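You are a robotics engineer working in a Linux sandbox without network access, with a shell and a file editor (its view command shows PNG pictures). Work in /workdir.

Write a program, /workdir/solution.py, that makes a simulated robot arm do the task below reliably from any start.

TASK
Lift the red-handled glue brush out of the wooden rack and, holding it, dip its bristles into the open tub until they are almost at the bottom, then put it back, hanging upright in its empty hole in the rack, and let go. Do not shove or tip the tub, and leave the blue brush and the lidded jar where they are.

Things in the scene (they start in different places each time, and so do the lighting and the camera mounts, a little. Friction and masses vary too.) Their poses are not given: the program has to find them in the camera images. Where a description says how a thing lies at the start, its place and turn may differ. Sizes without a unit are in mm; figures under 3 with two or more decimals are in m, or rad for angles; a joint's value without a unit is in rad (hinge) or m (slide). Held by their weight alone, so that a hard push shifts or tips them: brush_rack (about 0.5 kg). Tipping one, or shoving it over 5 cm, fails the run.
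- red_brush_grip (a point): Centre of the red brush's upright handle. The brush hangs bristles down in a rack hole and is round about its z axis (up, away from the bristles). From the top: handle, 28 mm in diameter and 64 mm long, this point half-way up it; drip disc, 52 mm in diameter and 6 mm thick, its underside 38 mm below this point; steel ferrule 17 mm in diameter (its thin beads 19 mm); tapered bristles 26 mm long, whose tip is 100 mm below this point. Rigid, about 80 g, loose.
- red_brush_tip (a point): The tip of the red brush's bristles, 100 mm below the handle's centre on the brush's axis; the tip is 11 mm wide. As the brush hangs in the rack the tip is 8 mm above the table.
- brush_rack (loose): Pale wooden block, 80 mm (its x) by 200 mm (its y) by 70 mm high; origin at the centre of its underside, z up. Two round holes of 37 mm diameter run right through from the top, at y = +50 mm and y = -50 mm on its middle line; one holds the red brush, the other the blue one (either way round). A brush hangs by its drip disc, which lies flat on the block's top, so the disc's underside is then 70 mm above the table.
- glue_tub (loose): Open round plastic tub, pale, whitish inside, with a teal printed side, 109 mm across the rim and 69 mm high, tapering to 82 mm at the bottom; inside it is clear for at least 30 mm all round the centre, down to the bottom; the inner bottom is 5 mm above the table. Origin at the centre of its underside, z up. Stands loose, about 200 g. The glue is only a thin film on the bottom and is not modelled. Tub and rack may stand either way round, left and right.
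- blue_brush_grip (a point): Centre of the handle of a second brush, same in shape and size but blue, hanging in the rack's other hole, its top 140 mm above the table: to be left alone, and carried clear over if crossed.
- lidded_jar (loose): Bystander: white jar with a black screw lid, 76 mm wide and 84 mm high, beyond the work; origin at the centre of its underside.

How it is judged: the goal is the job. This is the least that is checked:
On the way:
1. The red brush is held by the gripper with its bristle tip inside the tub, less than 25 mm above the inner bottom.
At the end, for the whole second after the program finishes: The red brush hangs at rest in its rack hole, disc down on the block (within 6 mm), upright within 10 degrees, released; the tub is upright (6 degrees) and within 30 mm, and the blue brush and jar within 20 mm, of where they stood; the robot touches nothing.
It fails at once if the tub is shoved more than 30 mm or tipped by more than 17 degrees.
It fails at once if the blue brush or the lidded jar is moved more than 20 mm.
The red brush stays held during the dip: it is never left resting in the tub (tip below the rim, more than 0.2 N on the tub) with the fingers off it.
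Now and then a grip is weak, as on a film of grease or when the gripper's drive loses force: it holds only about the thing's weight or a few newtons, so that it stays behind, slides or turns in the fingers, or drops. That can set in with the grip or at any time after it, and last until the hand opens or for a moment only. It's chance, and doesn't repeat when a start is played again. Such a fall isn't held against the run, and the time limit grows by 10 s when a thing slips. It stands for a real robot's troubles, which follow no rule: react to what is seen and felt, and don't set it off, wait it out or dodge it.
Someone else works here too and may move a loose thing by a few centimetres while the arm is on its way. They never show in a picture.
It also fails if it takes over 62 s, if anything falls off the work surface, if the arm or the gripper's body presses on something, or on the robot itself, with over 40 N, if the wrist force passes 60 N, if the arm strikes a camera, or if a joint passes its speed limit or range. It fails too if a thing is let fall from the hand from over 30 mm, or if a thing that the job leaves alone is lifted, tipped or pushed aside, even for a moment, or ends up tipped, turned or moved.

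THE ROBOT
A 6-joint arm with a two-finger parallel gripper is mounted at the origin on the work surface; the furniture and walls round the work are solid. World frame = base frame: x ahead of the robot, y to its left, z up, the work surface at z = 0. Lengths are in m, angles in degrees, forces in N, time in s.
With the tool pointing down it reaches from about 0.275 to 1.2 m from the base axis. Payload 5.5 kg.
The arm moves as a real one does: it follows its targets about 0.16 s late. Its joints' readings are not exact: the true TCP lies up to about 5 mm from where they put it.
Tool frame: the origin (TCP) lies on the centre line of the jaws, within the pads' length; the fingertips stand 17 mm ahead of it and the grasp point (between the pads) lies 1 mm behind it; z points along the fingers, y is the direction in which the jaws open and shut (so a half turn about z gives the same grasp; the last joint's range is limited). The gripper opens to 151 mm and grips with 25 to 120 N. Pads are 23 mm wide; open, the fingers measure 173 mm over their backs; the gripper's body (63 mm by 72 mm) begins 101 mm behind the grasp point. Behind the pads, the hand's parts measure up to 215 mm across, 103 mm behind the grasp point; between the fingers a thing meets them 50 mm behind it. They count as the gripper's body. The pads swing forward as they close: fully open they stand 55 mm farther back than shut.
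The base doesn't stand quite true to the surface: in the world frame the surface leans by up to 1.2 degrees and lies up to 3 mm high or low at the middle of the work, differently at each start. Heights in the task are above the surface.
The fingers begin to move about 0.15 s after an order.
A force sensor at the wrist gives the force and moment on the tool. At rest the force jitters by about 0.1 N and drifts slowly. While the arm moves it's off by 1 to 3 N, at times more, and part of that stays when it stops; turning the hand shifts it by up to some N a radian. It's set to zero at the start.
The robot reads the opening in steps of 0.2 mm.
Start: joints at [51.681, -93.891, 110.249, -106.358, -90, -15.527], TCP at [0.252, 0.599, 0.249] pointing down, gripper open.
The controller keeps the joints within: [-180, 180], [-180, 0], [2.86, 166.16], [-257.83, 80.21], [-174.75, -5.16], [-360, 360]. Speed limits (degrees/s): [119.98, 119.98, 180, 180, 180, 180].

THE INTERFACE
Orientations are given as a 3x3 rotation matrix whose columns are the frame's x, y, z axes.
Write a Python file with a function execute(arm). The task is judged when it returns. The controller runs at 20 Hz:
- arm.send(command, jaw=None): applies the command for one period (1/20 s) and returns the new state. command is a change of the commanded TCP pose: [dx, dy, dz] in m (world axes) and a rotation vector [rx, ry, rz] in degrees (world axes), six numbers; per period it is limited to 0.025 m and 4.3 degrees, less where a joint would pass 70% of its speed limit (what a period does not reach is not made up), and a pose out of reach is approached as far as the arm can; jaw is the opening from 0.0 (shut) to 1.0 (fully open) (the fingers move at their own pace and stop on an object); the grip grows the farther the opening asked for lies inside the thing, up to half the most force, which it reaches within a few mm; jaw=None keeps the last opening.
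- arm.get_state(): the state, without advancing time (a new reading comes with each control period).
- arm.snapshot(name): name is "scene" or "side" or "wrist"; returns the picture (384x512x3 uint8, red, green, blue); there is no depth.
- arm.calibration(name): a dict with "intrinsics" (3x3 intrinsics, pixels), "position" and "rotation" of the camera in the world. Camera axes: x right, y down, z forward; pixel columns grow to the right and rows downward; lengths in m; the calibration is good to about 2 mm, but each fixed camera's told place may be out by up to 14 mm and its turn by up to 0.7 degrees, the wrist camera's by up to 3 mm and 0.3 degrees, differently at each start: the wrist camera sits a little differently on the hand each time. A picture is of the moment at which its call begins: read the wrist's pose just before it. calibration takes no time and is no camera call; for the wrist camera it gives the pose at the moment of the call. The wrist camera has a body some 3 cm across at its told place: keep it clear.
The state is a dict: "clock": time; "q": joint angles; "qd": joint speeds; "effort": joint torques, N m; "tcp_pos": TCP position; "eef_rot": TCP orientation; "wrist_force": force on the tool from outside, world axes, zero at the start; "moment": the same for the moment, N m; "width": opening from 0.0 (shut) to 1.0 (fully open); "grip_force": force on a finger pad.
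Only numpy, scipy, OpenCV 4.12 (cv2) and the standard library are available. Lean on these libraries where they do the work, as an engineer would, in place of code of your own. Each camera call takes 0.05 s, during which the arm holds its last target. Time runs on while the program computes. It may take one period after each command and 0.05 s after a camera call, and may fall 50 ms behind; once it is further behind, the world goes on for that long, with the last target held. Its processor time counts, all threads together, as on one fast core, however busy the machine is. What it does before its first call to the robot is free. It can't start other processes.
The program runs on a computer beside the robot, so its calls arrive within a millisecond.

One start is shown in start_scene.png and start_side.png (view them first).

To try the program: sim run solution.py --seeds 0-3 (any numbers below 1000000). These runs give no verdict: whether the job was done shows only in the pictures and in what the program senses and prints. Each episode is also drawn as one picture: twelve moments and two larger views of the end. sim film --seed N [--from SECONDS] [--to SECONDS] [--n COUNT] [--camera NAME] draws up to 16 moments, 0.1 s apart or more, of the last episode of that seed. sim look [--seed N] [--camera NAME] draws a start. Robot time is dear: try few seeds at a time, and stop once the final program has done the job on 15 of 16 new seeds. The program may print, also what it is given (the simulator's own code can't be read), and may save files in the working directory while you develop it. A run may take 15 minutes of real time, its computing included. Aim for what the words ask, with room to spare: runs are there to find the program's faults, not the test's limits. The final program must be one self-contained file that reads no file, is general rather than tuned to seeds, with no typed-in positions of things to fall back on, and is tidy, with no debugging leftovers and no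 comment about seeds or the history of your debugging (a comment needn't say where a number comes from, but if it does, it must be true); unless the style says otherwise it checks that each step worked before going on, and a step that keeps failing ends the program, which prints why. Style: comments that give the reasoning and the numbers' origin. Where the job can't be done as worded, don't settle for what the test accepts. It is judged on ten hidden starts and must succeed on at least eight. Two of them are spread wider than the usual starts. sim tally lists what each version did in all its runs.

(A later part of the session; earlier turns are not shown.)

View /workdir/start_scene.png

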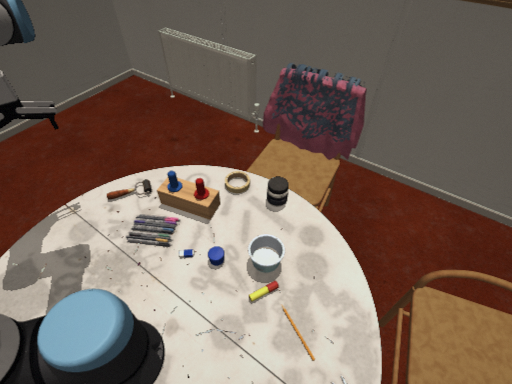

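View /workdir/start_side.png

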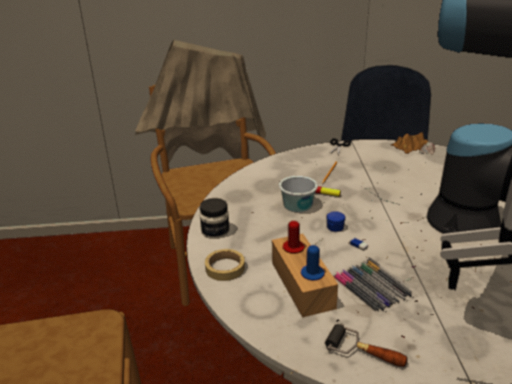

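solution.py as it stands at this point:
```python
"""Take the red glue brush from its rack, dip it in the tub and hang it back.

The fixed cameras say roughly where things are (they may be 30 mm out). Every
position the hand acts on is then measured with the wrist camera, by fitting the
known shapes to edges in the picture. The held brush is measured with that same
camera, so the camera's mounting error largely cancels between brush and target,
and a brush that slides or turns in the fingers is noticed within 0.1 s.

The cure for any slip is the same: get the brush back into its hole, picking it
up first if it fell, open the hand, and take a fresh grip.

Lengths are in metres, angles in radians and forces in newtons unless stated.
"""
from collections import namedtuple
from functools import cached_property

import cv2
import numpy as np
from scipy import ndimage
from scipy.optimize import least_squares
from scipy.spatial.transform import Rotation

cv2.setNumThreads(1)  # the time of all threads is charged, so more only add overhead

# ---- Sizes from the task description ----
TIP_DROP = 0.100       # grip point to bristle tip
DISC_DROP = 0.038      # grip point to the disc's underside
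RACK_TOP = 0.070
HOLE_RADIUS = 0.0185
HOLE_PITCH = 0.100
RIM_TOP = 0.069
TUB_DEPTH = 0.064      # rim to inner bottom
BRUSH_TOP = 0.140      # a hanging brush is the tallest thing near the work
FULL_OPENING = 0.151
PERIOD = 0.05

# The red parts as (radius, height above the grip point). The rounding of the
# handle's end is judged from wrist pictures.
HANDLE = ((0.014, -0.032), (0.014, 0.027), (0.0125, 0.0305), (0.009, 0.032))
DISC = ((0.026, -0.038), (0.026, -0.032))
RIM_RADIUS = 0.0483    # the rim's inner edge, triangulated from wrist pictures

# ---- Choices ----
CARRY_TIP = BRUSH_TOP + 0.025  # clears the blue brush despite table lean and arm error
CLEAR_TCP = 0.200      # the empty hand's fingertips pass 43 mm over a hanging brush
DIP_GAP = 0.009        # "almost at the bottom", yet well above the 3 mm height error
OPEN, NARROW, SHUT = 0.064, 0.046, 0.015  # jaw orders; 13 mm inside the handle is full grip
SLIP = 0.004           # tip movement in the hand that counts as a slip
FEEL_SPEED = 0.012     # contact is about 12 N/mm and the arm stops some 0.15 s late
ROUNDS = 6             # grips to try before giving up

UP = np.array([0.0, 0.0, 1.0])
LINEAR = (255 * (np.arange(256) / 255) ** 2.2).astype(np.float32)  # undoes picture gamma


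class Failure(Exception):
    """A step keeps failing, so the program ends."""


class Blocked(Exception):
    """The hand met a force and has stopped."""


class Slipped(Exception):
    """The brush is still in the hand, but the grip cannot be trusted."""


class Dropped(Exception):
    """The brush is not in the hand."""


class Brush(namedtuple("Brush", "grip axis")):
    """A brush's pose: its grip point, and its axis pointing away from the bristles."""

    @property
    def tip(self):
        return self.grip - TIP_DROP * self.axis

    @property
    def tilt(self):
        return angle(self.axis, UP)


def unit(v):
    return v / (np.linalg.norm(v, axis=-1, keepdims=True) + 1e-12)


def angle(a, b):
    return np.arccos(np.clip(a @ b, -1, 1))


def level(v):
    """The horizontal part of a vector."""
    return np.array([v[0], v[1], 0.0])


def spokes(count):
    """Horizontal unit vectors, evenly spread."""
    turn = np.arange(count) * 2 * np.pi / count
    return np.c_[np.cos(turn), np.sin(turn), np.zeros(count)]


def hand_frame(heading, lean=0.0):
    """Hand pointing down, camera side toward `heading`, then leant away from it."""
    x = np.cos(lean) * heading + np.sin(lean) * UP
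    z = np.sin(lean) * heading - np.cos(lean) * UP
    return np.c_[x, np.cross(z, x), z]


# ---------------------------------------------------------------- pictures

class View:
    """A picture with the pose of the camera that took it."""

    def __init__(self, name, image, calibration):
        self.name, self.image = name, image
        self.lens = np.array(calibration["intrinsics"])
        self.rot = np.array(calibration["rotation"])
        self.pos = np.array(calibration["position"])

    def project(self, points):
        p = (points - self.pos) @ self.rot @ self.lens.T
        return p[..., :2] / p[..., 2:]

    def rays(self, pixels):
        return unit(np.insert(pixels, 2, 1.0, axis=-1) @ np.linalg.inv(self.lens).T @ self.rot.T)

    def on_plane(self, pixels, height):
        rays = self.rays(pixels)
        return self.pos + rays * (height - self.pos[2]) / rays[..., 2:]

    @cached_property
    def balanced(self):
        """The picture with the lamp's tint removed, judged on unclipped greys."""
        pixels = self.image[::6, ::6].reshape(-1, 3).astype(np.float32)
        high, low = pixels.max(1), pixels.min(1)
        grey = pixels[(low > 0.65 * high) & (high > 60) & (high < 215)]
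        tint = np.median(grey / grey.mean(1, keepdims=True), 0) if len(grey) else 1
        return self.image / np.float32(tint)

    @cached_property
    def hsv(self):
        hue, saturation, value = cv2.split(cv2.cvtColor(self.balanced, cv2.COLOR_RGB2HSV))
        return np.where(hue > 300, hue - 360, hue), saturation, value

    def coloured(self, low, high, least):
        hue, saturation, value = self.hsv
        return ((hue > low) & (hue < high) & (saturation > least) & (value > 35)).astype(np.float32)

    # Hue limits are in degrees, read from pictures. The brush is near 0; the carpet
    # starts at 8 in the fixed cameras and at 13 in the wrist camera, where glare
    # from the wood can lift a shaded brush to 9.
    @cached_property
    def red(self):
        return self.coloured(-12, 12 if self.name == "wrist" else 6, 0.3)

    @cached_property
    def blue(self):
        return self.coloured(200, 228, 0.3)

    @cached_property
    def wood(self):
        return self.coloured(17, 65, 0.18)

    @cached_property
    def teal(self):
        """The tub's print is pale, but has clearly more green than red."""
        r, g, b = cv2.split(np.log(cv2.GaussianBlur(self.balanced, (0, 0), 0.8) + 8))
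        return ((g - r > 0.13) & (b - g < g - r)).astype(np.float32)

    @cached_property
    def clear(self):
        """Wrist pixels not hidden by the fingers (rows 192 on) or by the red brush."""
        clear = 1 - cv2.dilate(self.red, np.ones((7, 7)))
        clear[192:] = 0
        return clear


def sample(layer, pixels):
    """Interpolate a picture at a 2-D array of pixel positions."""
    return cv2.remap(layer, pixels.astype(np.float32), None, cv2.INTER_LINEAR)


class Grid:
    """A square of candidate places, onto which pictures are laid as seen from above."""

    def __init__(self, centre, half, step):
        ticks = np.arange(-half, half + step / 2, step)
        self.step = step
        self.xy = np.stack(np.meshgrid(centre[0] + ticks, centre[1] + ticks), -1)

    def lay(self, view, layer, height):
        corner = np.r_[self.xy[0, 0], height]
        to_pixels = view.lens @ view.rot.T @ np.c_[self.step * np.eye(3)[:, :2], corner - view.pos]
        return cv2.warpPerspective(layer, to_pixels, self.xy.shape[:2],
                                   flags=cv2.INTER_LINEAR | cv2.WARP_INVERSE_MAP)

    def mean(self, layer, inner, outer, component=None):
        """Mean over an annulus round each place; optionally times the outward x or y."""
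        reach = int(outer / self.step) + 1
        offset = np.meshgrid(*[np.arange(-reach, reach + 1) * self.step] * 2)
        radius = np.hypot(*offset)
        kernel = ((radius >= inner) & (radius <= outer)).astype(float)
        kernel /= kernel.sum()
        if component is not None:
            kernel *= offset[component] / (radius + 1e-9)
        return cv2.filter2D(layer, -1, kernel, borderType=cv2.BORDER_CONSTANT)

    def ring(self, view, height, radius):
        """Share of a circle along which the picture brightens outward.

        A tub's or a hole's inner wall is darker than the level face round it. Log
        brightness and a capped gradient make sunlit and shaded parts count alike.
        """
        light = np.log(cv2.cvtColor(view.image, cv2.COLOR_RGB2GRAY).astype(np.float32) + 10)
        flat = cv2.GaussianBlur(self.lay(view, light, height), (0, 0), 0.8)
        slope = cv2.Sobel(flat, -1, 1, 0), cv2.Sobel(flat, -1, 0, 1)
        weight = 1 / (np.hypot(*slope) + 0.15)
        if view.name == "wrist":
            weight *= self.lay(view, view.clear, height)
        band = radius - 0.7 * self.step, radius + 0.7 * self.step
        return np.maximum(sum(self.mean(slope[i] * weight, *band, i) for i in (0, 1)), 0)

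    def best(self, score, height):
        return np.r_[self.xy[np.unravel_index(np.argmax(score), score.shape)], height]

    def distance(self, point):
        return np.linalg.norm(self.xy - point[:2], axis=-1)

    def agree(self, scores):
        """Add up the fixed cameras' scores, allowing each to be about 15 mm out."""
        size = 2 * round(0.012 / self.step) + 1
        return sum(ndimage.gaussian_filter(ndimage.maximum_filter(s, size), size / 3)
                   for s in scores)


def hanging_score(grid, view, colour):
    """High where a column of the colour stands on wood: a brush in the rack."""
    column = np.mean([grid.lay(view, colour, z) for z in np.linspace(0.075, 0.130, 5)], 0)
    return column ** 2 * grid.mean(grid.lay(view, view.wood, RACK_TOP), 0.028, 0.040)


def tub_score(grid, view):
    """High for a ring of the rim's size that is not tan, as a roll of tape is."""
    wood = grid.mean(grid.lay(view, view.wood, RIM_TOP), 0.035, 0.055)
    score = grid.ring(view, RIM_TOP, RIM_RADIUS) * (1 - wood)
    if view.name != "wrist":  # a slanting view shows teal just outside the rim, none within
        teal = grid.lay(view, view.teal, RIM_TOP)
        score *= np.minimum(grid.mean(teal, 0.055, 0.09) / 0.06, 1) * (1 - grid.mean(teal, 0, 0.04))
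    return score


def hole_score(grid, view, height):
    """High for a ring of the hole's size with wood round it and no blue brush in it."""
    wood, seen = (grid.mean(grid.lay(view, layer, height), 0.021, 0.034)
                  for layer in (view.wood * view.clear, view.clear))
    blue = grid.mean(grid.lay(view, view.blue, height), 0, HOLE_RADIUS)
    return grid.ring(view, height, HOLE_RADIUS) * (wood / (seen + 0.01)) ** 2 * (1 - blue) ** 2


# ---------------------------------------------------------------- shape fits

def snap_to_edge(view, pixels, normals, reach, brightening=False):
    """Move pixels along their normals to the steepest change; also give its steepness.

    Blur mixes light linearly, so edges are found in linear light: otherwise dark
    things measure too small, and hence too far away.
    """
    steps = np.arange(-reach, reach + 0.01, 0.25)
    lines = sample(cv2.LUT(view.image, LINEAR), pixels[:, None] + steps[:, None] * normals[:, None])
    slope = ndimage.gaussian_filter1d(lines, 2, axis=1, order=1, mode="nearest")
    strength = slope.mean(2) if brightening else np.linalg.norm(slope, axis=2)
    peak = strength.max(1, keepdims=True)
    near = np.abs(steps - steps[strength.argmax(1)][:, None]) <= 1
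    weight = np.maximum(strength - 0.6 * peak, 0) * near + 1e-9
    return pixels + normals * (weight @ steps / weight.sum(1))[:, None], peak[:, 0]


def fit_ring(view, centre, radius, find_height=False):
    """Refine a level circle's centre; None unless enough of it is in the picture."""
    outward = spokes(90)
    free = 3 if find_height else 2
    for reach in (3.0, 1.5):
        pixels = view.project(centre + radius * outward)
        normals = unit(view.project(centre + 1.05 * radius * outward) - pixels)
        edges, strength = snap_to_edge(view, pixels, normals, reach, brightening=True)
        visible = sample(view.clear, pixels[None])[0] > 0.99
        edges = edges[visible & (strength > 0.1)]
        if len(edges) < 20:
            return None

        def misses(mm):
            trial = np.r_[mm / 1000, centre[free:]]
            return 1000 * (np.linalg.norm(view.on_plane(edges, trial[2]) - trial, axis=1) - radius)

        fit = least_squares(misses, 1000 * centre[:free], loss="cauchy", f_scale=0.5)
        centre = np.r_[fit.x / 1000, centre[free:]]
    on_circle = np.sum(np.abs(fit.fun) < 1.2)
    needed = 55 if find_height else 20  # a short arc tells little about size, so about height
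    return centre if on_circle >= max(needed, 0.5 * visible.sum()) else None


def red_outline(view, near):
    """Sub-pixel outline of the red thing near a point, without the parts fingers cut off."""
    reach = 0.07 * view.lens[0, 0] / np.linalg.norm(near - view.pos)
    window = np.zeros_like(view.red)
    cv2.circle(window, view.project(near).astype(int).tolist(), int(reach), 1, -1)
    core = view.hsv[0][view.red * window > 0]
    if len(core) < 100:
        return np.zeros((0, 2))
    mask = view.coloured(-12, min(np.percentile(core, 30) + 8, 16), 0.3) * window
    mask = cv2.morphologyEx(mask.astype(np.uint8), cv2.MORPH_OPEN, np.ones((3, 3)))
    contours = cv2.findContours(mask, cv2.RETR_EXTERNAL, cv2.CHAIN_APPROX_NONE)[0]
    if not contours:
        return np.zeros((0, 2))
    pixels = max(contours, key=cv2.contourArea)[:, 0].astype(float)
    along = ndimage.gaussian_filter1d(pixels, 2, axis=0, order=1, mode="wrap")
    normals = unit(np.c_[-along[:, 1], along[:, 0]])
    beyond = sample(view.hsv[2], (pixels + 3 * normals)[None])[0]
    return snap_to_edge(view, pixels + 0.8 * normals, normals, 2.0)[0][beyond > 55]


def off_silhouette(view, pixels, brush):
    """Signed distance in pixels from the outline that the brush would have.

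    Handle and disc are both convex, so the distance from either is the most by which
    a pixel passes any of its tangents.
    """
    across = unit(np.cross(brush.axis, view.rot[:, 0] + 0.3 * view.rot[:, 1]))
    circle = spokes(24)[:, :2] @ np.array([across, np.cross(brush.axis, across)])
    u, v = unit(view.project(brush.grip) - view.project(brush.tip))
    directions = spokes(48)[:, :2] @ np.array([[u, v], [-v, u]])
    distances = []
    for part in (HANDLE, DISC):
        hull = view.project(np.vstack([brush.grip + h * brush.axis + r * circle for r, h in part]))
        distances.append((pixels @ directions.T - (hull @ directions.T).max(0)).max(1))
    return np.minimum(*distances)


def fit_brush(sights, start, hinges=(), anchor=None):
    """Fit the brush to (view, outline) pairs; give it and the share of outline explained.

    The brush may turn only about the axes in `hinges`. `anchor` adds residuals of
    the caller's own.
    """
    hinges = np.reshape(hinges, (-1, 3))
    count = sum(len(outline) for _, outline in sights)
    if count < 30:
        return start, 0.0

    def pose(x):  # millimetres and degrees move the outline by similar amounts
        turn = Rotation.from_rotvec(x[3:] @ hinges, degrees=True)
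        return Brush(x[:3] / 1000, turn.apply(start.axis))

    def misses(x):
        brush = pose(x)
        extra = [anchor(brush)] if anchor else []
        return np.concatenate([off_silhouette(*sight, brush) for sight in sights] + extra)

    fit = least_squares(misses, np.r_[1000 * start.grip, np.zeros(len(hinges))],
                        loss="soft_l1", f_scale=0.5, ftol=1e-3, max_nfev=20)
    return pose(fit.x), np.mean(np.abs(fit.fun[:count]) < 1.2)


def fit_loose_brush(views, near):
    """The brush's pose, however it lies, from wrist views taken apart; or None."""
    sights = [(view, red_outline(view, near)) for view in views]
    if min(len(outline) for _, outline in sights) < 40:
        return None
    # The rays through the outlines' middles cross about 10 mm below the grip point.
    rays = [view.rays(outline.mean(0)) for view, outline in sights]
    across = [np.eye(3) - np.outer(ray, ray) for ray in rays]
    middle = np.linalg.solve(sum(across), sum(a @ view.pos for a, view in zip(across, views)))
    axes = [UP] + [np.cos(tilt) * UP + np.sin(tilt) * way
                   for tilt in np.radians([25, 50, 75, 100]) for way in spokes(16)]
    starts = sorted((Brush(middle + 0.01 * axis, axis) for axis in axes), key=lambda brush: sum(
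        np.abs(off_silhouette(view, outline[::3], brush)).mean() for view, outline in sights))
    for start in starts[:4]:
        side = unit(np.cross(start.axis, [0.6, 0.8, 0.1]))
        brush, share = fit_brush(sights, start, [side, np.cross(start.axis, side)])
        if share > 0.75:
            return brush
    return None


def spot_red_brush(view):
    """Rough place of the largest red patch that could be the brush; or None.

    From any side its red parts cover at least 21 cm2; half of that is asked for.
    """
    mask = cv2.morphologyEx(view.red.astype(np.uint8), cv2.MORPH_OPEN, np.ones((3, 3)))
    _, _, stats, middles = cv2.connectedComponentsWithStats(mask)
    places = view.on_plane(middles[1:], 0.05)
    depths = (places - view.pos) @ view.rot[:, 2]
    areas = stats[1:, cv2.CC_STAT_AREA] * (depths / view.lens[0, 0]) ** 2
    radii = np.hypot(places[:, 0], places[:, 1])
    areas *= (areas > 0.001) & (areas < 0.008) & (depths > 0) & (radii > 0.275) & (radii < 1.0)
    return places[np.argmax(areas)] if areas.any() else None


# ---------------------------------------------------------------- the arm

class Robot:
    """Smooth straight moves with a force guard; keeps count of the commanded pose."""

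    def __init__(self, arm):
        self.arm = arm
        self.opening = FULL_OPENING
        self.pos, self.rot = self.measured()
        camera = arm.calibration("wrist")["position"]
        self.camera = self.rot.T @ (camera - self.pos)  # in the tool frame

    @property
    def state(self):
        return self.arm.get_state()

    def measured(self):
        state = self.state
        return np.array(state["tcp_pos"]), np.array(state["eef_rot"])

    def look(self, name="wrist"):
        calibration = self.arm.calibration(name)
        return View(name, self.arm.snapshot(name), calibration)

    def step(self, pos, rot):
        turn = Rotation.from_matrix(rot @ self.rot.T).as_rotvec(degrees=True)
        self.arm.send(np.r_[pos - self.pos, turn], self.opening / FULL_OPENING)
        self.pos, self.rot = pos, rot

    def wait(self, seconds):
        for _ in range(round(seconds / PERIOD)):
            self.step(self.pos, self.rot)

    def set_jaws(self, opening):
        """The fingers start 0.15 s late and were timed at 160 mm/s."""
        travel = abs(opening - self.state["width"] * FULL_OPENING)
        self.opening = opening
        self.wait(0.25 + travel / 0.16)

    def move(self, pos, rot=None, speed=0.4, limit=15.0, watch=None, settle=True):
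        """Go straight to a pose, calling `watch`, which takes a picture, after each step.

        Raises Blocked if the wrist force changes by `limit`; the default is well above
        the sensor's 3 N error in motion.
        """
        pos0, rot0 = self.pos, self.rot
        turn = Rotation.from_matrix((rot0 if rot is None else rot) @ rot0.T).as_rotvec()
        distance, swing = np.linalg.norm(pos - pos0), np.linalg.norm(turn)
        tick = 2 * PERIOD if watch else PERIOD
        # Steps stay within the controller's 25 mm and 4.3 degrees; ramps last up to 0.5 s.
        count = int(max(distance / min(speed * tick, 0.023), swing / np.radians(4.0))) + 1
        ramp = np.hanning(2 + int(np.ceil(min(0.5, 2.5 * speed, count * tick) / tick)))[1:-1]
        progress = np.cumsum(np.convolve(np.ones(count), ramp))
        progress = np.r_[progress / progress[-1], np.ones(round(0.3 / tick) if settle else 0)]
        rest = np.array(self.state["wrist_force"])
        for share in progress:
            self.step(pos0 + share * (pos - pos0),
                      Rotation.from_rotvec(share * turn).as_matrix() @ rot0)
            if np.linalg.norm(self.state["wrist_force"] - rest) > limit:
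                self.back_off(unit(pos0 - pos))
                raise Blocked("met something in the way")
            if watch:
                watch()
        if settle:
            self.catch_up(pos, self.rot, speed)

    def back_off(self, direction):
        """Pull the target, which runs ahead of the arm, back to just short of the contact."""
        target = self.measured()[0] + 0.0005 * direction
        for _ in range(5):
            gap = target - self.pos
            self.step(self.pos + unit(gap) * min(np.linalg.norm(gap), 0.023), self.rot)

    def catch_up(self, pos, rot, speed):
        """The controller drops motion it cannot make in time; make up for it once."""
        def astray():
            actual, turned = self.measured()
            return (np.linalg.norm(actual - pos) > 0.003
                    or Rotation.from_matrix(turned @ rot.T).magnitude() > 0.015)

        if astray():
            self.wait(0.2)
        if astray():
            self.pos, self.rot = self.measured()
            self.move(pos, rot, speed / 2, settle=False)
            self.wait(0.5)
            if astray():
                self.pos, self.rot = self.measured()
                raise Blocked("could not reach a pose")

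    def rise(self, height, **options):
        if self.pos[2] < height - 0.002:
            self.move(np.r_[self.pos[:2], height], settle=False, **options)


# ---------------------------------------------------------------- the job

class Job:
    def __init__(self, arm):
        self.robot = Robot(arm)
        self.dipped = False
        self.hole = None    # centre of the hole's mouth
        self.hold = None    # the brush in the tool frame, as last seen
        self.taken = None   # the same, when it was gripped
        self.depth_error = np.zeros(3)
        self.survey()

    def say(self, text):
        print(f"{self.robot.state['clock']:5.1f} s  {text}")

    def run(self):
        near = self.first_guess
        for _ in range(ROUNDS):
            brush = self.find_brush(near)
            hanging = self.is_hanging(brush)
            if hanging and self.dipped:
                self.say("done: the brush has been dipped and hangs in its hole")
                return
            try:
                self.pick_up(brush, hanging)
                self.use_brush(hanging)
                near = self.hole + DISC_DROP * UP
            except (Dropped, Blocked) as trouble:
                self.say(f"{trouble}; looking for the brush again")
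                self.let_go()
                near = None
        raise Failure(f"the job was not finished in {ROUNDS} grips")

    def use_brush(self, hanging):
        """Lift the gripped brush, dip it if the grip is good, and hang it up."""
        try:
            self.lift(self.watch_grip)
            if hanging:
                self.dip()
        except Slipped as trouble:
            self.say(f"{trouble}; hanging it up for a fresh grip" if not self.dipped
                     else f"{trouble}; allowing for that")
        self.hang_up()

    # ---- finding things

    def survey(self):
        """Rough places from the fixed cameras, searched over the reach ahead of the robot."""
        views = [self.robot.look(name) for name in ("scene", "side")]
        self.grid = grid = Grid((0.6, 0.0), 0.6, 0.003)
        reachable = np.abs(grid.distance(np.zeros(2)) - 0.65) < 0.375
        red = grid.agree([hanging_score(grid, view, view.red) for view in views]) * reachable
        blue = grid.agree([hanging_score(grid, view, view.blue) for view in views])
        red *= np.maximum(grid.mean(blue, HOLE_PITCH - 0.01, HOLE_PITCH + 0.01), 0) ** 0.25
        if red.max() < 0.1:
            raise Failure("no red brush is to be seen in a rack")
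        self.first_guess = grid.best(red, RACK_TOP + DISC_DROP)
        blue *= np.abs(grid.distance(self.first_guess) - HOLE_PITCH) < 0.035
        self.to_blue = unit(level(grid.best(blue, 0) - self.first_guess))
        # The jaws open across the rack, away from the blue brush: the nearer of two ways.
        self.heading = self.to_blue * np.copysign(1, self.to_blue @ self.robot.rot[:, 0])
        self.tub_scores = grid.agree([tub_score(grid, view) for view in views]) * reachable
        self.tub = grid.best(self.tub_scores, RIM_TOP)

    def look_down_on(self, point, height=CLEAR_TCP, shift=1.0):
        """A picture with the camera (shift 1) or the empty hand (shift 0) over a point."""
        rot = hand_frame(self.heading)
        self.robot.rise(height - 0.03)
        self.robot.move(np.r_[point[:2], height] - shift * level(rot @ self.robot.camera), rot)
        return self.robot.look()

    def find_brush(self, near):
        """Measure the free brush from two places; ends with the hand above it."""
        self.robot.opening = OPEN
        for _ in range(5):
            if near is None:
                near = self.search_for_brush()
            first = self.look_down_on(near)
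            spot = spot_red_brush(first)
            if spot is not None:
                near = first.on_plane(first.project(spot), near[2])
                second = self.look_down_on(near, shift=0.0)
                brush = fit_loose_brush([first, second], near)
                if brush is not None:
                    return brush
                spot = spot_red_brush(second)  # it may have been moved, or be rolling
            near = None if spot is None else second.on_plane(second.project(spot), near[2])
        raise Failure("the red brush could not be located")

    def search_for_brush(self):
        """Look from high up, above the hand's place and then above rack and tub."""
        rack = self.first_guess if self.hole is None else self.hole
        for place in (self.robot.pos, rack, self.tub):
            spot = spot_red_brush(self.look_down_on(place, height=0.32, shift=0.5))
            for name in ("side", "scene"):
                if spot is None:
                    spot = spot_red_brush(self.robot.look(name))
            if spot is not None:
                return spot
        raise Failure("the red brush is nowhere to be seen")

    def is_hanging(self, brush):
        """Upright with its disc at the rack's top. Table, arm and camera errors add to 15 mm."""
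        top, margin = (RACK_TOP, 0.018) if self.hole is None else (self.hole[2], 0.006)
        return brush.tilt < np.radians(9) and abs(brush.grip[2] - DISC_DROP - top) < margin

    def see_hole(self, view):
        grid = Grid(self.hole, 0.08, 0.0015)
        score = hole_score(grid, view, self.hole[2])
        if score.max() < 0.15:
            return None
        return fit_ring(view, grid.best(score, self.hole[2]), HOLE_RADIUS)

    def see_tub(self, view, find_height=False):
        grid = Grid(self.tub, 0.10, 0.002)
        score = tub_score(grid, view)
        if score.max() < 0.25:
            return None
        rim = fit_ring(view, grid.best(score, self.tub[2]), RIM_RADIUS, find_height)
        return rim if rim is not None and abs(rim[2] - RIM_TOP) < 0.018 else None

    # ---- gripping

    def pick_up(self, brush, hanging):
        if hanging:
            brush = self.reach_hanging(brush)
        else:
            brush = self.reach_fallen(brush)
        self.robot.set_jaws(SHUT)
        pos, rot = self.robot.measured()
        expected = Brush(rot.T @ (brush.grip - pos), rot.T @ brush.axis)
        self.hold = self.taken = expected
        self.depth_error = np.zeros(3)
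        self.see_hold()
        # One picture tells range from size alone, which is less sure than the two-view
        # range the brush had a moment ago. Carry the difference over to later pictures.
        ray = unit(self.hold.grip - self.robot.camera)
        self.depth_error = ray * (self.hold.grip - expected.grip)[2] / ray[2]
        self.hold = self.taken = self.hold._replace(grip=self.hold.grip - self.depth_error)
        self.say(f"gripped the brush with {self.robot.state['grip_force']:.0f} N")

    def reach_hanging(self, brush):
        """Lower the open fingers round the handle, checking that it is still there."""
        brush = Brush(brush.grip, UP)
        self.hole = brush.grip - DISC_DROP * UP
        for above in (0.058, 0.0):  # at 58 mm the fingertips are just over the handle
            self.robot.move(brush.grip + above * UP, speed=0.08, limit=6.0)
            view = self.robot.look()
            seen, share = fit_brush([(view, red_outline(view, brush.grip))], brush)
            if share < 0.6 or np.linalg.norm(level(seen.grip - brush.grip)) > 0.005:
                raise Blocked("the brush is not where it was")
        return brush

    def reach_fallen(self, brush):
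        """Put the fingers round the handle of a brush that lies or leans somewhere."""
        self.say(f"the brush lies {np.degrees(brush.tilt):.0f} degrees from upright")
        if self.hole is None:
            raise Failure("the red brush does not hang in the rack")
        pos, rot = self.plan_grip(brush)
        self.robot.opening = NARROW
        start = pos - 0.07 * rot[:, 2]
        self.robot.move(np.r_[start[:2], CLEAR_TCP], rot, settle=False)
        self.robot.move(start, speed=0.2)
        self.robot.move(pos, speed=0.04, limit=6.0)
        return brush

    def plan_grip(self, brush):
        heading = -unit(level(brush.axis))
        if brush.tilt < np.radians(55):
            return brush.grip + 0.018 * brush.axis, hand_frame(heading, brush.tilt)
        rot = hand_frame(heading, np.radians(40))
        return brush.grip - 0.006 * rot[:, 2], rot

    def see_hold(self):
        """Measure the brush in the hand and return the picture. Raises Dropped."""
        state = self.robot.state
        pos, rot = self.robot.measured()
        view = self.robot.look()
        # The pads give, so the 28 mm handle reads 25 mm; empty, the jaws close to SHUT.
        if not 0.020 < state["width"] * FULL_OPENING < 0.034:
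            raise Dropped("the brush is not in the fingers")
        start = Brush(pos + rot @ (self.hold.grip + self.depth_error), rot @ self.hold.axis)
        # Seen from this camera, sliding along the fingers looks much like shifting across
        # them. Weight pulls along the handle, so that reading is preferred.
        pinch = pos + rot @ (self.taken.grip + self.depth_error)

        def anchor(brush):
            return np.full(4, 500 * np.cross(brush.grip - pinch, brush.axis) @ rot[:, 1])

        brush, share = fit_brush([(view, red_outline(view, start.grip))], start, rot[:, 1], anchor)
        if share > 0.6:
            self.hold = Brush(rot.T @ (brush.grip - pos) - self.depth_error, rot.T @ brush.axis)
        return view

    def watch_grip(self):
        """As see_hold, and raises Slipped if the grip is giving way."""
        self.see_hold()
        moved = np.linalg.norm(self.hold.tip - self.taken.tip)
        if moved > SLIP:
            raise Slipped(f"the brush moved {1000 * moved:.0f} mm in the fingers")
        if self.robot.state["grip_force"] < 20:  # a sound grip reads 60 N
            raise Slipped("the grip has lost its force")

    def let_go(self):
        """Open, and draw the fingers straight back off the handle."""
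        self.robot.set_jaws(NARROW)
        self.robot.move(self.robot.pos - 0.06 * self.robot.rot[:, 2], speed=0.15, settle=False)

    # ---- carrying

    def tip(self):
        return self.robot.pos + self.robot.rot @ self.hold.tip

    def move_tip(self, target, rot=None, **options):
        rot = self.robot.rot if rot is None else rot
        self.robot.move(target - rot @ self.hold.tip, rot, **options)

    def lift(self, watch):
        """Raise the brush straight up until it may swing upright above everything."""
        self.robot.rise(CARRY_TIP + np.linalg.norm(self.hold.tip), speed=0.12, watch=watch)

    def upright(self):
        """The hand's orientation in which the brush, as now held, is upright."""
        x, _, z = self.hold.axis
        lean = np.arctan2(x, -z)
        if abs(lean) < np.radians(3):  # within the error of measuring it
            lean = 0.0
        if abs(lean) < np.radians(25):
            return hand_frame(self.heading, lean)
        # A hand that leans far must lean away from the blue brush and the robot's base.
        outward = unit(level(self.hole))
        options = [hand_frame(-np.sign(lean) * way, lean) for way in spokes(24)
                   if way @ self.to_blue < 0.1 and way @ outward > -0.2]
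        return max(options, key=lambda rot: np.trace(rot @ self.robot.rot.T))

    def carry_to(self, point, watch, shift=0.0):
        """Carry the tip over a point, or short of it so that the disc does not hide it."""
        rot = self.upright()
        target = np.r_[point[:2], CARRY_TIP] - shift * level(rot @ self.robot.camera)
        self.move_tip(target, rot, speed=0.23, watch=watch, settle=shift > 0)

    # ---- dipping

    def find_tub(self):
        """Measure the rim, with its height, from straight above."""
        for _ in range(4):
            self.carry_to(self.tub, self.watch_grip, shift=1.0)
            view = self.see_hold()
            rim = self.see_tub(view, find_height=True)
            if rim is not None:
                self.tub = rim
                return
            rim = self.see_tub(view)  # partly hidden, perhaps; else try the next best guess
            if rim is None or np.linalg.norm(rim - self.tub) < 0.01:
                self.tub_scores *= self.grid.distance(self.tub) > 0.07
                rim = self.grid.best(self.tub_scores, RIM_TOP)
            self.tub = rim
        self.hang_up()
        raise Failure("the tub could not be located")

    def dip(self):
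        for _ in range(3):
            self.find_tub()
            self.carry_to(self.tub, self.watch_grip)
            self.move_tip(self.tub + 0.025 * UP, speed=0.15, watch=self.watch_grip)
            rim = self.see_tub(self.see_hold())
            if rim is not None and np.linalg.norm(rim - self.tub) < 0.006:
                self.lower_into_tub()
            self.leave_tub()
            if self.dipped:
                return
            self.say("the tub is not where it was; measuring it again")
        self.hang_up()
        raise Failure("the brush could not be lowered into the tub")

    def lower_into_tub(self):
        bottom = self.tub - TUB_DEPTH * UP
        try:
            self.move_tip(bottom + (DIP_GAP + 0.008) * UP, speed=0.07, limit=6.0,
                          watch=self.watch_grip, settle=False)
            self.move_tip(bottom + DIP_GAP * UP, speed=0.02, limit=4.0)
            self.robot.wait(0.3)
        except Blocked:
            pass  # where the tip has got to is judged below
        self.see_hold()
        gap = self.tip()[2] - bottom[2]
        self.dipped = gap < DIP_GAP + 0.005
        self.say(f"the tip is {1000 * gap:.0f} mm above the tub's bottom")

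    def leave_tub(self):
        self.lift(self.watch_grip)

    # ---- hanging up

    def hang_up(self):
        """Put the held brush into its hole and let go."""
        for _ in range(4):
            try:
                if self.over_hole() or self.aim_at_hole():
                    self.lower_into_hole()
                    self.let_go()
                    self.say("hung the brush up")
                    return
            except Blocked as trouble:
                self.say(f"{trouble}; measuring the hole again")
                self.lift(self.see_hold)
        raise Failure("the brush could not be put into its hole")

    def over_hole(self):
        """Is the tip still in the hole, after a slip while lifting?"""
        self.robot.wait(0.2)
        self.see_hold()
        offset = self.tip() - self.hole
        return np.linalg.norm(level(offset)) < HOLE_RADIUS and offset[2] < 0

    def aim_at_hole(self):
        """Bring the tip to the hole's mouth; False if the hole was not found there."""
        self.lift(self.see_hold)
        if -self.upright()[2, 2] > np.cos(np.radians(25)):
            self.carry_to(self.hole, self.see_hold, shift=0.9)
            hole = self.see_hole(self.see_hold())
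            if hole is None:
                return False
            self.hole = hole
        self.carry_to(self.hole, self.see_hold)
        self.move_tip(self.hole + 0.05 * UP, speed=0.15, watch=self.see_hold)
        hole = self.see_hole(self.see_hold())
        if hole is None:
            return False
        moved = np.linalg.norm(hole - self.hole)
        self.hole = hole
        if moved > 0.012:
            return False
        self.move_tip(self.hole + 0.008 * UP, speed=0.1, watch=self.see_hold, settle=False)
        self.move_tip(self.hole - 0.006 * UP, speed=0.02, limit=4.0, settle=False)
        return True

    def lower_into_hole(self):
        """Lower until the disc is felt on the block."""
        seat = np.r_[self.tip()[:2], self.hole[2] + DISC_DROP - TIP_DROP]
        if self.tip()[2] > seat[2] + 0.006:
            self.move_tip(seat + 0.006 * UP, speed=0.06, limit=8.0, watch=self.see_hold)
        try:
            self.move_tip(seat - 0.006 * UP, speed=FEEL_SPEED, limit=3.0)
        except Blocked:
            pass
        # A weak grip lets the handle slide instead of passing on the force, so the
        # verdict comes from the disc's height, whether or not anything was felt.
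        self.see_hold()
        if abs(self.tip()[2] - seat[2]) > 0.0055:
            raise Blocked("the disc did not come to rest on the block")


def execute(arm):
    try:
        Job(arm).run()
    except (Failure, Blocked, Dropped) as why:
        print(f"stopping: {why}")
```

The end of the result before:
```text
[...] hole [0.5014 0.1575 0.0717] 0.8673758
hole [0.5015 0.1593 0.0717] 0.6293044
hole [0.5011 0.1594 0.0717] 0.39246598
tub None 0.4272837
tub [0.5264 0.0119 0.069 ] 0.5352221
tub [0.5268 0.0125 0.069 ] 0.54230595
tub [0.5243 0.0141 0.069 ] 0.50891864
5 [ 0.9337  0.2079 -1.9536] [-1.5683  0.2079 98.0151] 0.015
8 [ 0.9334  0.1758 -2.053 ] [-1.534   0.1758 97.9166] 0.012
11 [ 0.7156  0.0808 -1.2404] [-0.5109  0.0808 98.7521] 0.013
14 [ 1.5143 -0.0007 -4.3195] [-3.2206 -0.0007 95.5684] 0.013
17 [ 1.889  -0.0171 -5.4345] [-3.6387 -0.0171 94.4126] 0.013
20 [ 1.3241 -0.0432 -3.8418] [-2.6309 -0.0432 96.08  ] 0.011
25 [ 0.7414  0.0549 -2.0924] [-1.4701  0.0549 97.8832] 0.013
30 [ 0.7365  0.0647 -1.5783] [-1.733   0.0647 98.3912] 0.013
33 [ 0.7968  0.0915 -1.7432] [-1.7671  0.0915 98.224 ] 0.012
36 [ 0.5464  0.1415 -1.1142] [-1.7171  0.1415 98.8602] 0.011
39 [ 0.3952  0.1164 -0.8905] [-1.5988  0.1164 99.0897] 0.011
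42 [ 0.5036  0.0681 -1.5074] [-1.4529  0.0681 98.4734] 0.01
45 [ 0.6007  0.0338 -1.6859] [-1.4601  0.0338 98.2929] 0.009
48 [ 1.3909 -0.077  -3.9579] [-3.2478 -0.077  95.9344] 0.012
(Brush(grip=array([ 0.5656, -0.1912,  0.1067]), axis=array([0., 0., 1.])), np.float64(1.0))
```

```bash
cd /workdir; cat > t4.py <<'E'
import solution as S
from solution import *
import pickle
np.set_printoptions(precision=1,suppress=True,linewidth=200)
for f in ['d/r_4892297576.pkl','d/r_4907683885.pkl']:
  D=pickle.load(open(f,'rb'))[0]
  for gam in (1,1.3,1.6,1.9,2.2):
    S.LINEAR=(255*(np.arange(256)/255)**gam).astype(np.float32); out=[]
    V=[View(d[0],d[2],d[1]) for d in D]
    for d,v in list(zip(D,V))[5:-1]:
        if d[0]!='wrist': continue
        p,R=d[3]['tcp_pos'],d[3]['eef_rot']
        b,sh=fit_brush([(v,red_outline(v,p))],Brush(p,UP),R[:,1]); out.append((R.T@(b.grip-p))[2]*1000)
    g=D[4][3]['tcp_pos']
    zs=[fit_brush([(v,red_outline(v,g)) for v in vs],Brush(g,UP))[0].grip[2]*1000 for vs in (V[2:3],V[3:4],V[4:5],V[2:4])]
    print(gam,np.mean(out).round(1),np.std(out).round(2),np.ptp(out).round(1),np.array(zs),g[2].round(4))
import glob
for f in sorted(glob.glob('d/p1_*.pkl')):
    D=pickle.load(open(f,'rb'))[0]; T=[]
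    for k in (0,1,5):
        v=View(D[k][0],D[k][2],D[k][1]); val=v.hsv[2]; w=np.percentile(val[::4,::4],92); T.append(cv2.applyColorMap(np.clip(val/w*255/.8,0,255).astype(np.uint8),cv2.COLORMAP_JET)[(100 if k<2 else 0):][:260])
    R=np.hstack(T) if f==sorted(glob.glob('d/p1_*.pkl'))[0] else np.vstack([R,np.hstack(T)])
cv2.imwrite('m.png',R)
E
python3 t4.py
```

View /workdir/m.png

```text
1 -2.1 1.75 9.2 [107.7 106.3 107.7 109. ] 0.11
1.3 -3.0 2.03 9.9 [109.6 107.1 108.5 109.4] 0.11
1.6 -3.9 2.28 10.9 [111.2 107.8 109.1 109.8] 0.11
1.9 -4.6 2.51 11.6 [112.4 108.3 109.5 110.1] 0.11
2.2 -5.0 2.69 12.2 [113.4 108.6 109.8 110.4] 0.11
1 1.0 0.98 4.3 [104.5 104.  104.7 106.4] 0.1086
1.3 -0.2 1.34 5.0 [106.5 105.7 105.6 107.3] 0.1086
1.6 -1.2 1.75 5.9 [108.2 106.9 106.3 108. ] 0.1086
1.9 -2.0 2.2 7.3 [109.6 107.6 106.8 108.5] 0.1086
2.2 -2.5 2.52 8.4 [110.8 107.8 107.2 108.7] 0.1086
```

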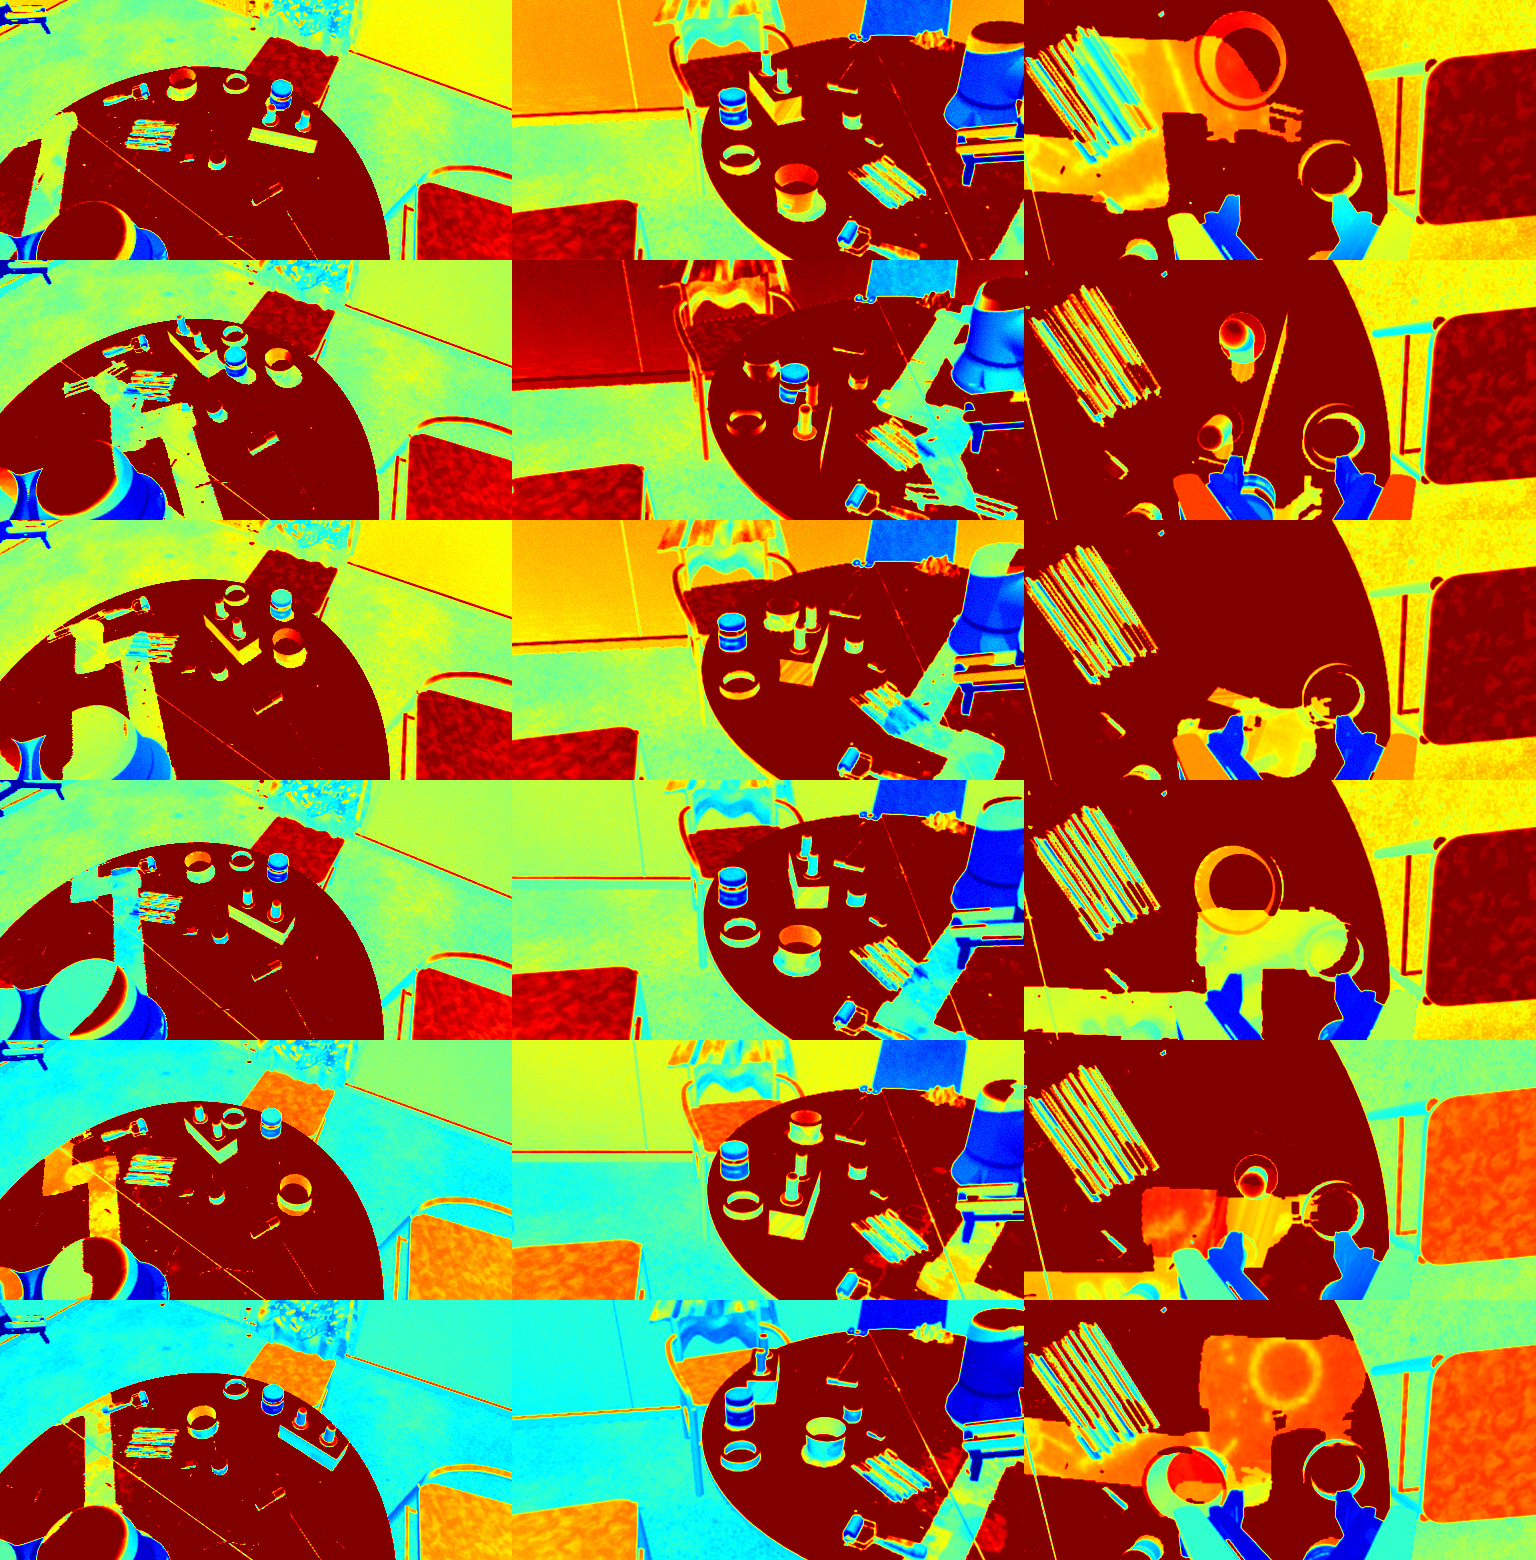

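```bash
cd /workdir; python3 - <<'E'
s=open('solution.py').read()
s=s.replace('''LINEAR = (255 * (np.arange(256) / 255) ** 2.2).astype(np.float32)  # undoes picture gamma
''','')
s=s.replace('''give its steepness.

    Blur mixes light linearly, so edges are found in linear light: otherwise dark
    things measure too small, and hence too far away.
    """''','''give its steepness."""''')
s=s.replace("sample(cv2.LUT(view.image, LINEAR), ","sample(view.balanced, ").replace("strength > 0.1","strength > 0.3")
s=s.replace('''    @cached_property
    def clear(self):''','''    @cached_property
    def dark(self):
        """Black things. The jar has a fifth of the table's brightness, shadows a third or more."""
        value = self.hsv[2]
        return (value < 0.27 * np.percentile(value[::4, ::4], 92)).astype(np.float32)

    @cached_property
    def clear(self):''')
s=s.replace('''    """High for a ring of the rim's size that is not tan, as a roll of tape is."""
    wood = grid.mean(grid.lay(view, view.wood, RIM_TOP), 0.035, 0.055)
    score = grid.ring(view, RIM_TOP, RIM_RADIUS) * (1 - wood)''','''    """High for a ring of the rim's size that is neither tan (tape) nor black inside (jar)."""
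    wood = grid.mean(grid.lay(view, view.wood, RIM_TOP), 0.035, 0.055)
    dark = grid.mean(grid.lay(view, view.dark, RIM_TOP), 0, 0.04)
    score = grid.ring(view, RIM_TOP, RIM_RADIUS) * (1 - wood) * (1 - dark) ** 2''')
s=s.replace("np.full(4, 500 * np","np.full(16, 2000 * np").replace("RIM_RADIUS = 0.0483","RIM_RADIUS = 0.0480")
open('solution.py','w').write(s)
E
cat > t4.py <<'E'
from solution import *
import solution as S, pickle
np.set_printoptions(precision=2,suppress=True,linewidth=200)
for f in ['d/r_4892297576.pkl','d/r_4907683885.pkl']:
    D=pickle.load(open(f,'rb'))[0]; V=[View(d[0],d[2],d[1]) for d in D]; g=D[4][3]['tcp_pos']
    s=[(v,red_outline(v,g)) for v in V[2:5]]
    def m(x):
        S.DISC=((x[3]/1000,-.038),(x[3]/1000,-.032)); k=x[5]/1000; r=x[4]/1000
        S.HANDLE=((r,-.032),(r,.032-k),(r-.3*k,.032-.3*k),(r-k,.032))
        return np.concatenate([off_silhouette(*a,Brush(x[:3]/1000,UP)) for a in s])
    r=least_squares(m,np.r_[g*1000,26,14,5],loss='soft_l1',f_scale=.3); print(r.x,r.fun.std())
    t=np.array([[.5266,-.1595,.07],[.6042,-.1012,.069]][f[4]=='9'==f[5]  or '4907' in f]); 
    E=[]
    for v in V[24:28]:
        o=spokes(90); px=v.project(t+.048*o); n=unit(v.project(t+.05*o)-px); e,st=snap_to_edge(v,px,n,2.5,True); E.append((v,e[(sample(v.clear,px[None])[0]>.99)&(st>.3)]))
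    r=least_squares(lambda x:np.concatenate([np.linalg.norm(v.on_plane(e,x[2]/1000)*1000-x[:3],axis=1)-x[3] for v,e in E]),np.r_[t*1000,48],loss='cauchy',f_scale=.4); print('rim',r.x,fit_ring(V[24],t,RIM_RADIUS,True)*1000)
E
python3 t4.py; python3 t.py | cut -c1-150
```

```text
[505.36  76.54 112.01  25.55  13.7    5.84] 0.2779912880195843
rim [ 526.65 -159.75   67.3    48.48] [ 526.57 -159.52   70.99]
[501.31 156.18 109.15  25.53  13.69   5.81] 0.4065737999046385
rim [ 604.05 -101.41   64.61   48.29] [ 604.34 -101.52   66.48]
[ 0.564 -0.183  0.108] [-0.361   0.9326  0.    ] [0.531 0.273 0.069] 0.8 0.34 0.4
[0.504 0.177 0.108] [0.29  0.957 0.   ] [ 0.594 -0.081  0.069] 0.58 0.24 0.37
[0.501 0.087 0.108] [-0.3867 -0.9222  0.    ] [ 0.525 -0.138  0.069] 0.78 0.33 0.41
[ 0.462 -0.036  0.108] [ 0.124  -0.9923  0.    ] [0.513 0.219 0.069] 1.01 0.48 0.31
[0.513 0.099 0.108] [0.2631 0.9648 0.    ] [ 0.477 -0.207  0.069] 1.05 0.3 0.33
[ 0.576 -0.165  0.108] [-0.1843 -0.9829  0.    ] [0.45  0.123 0.069] 1.07 0.42 0.34
[ 0.564 -0.183  0.108] [-0.361   0.9326  0.    ] [0.531 0.273 0.069] 0.8 0.34 0.31
[0.501 0.087 0.108] [-0.3867 -0.9222  0.    ] [ 0.525 -0.138  0.069] 0.78 0.33 0.33
[0.504 0.177 0.108] [0.29  0.957 0.   ] [ 0.594 -0.081  0.069] 0.58 0.24 0.28
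Brush(grip=array([0.5052, 0.0762, 0.109 ]), axis=array([ 0.0006, -0.0002,  1.    ])) 0.10662824300000029 [0.5065 0.0757 0.05  ] [0.5346 0.111  0.05  ]
hole [0.5022 0.0759 0.071 ] 0.86162186
hole [0.5029 0.0774 0.071 ] 0.51036227
hole [0.5031 0.0775 0.071 ] 0.31522197
tub [ 0.5266 -0.1595  0.071 ] 0.9100785
tub [ 0.5267 -0.1592  0.069 ] 0.62366843
tub [ 0.5268 -0.1591  0.069 ] 0.56605244
tub [ 0.527  -0.1589  0.069 ] 0.33471173
5 [-0.4279  0.0434 -0.0916] [-2.1897  0.0434 99.8929] 0.03
8 [-0.4316  0.0659  0.0442] [ -1.933    0.0659 100.0329] 0.028
11 [-0.4623  0.1498  0.6249] [ -0.696    0.1498 100.6246] 0.029
14 [-0.4075  0.0415 -0.4368] [-2.534   0.0415 99.5406] 0.034
17 [-0.396   0.0357 -0.563 ] [-2.6264  0.0357 99.4121] 0.023
20 [-0.3886  0.029  -0.6729] [-2.9803  0.029  99.2935] 0.02
25 [-0.4159  0.1135 -0.1263] [-2.559   0.1135 99.8508] 0.021
30 [-0.4278  0.0291  0.0566] [ -2.1328   0.0291 100.042 ] 0.02
33 [-0.4253  0.0422 -0.0167] [-2.1879  0.0422 99.9677] 0.015
36 [-0.4176  0.0096 -0.1706] [-2.4428  0.0096 99.8089] 0.018
39 [-0.4285 -0.0464 -0.6254] [-2.0966 -0.0464 99.3607] 0.021
42 [-0.4179  0.0783 -0.1476] [-2.5008  0.0783 99.8307] 0.02
45 [-0.3966 -0.0378 -0.3936] [-2.7999 -0.0378 99.5775] 0.013
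Brush(grip=array([0.5015, 0.1558, 0.1067]), axis=array([-0.0039,  0.0054,  1.    ])) 0.1011962370000008 [0.5027 0.1548 0.05  ] [0.5209 0.2041 0.05  ] 
hole [0.5016 0.1586 0.0687] 0.863348
hole [0.5014 0.1587 0.0687] 0.6384787
hole [0.501  0.1587 0.0687] 0.39902428
tub [ 0.6043 -0.1015  0.0665] 0.9091449
tub [ 0.6043 -0.1007  0.069 ] 0.639358
tub [ 0.6039 -0.1005  0.069 ] 0.6086395
tub [ 0.6034 -0.1004  0.069 ] 0.3535387
5 [-0.3991  0.2075  0.7533] [ -2.2582   0.2075 100.736 ] 0.024
8 [-0.3967  0.2023  0.7126] [ -2.2645   0.2023 100.6952] 0.016
11 [-0.4279  0.094   1.3723] [ -1.0306   0.094  101.3705] 0.015
14 [-0.3919  0.1778  0.6489] [ -2.3921   0.1778 100.6289] 0.018
17 [-0.3857  0.2059  0.4777] [ -2.5926   0.2059 100.4534] 0.016
20 [-0.3884  0.1709  0.3915] [ -2.5241   0.1709 100.3687] 0.015
25 [-0.3973  0.1871  0.6   ] [ -2.3529   0.1871 100.5809] 0.015
30 [-0.4045  0.1392  0.864 ] [ -2.5482   0.1392 100.841 ] 0.016
33 [-0.4008  0.1697  0.7706] [ -2.5083   0.1697 100.7484] 0.013
36 [-0.3973  0.1636  0.7183] [ -2.4724   0.1636 100.6968] 0.014
39 [-0.3998  0.1574  0.7079] [ -2.4206   0.1574 100.6875] 0.017
42 [-0.3967  0.1733  0.5636] [ -2.3573   0.1733 100.5444] 0.017
45 [-0.4     0.1611  0.661 ] [ -2.3928   0.1611 100.6411] 0.018
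48 [-0.3893  0.198   0.5581] [ -2.4338   0.198  100.5372] 0.015
(Brush(grip=array([ 0.5657, -0.1913,  0.1042]), axis=array([0., 0., 1.])), np.float64(1.0))
```

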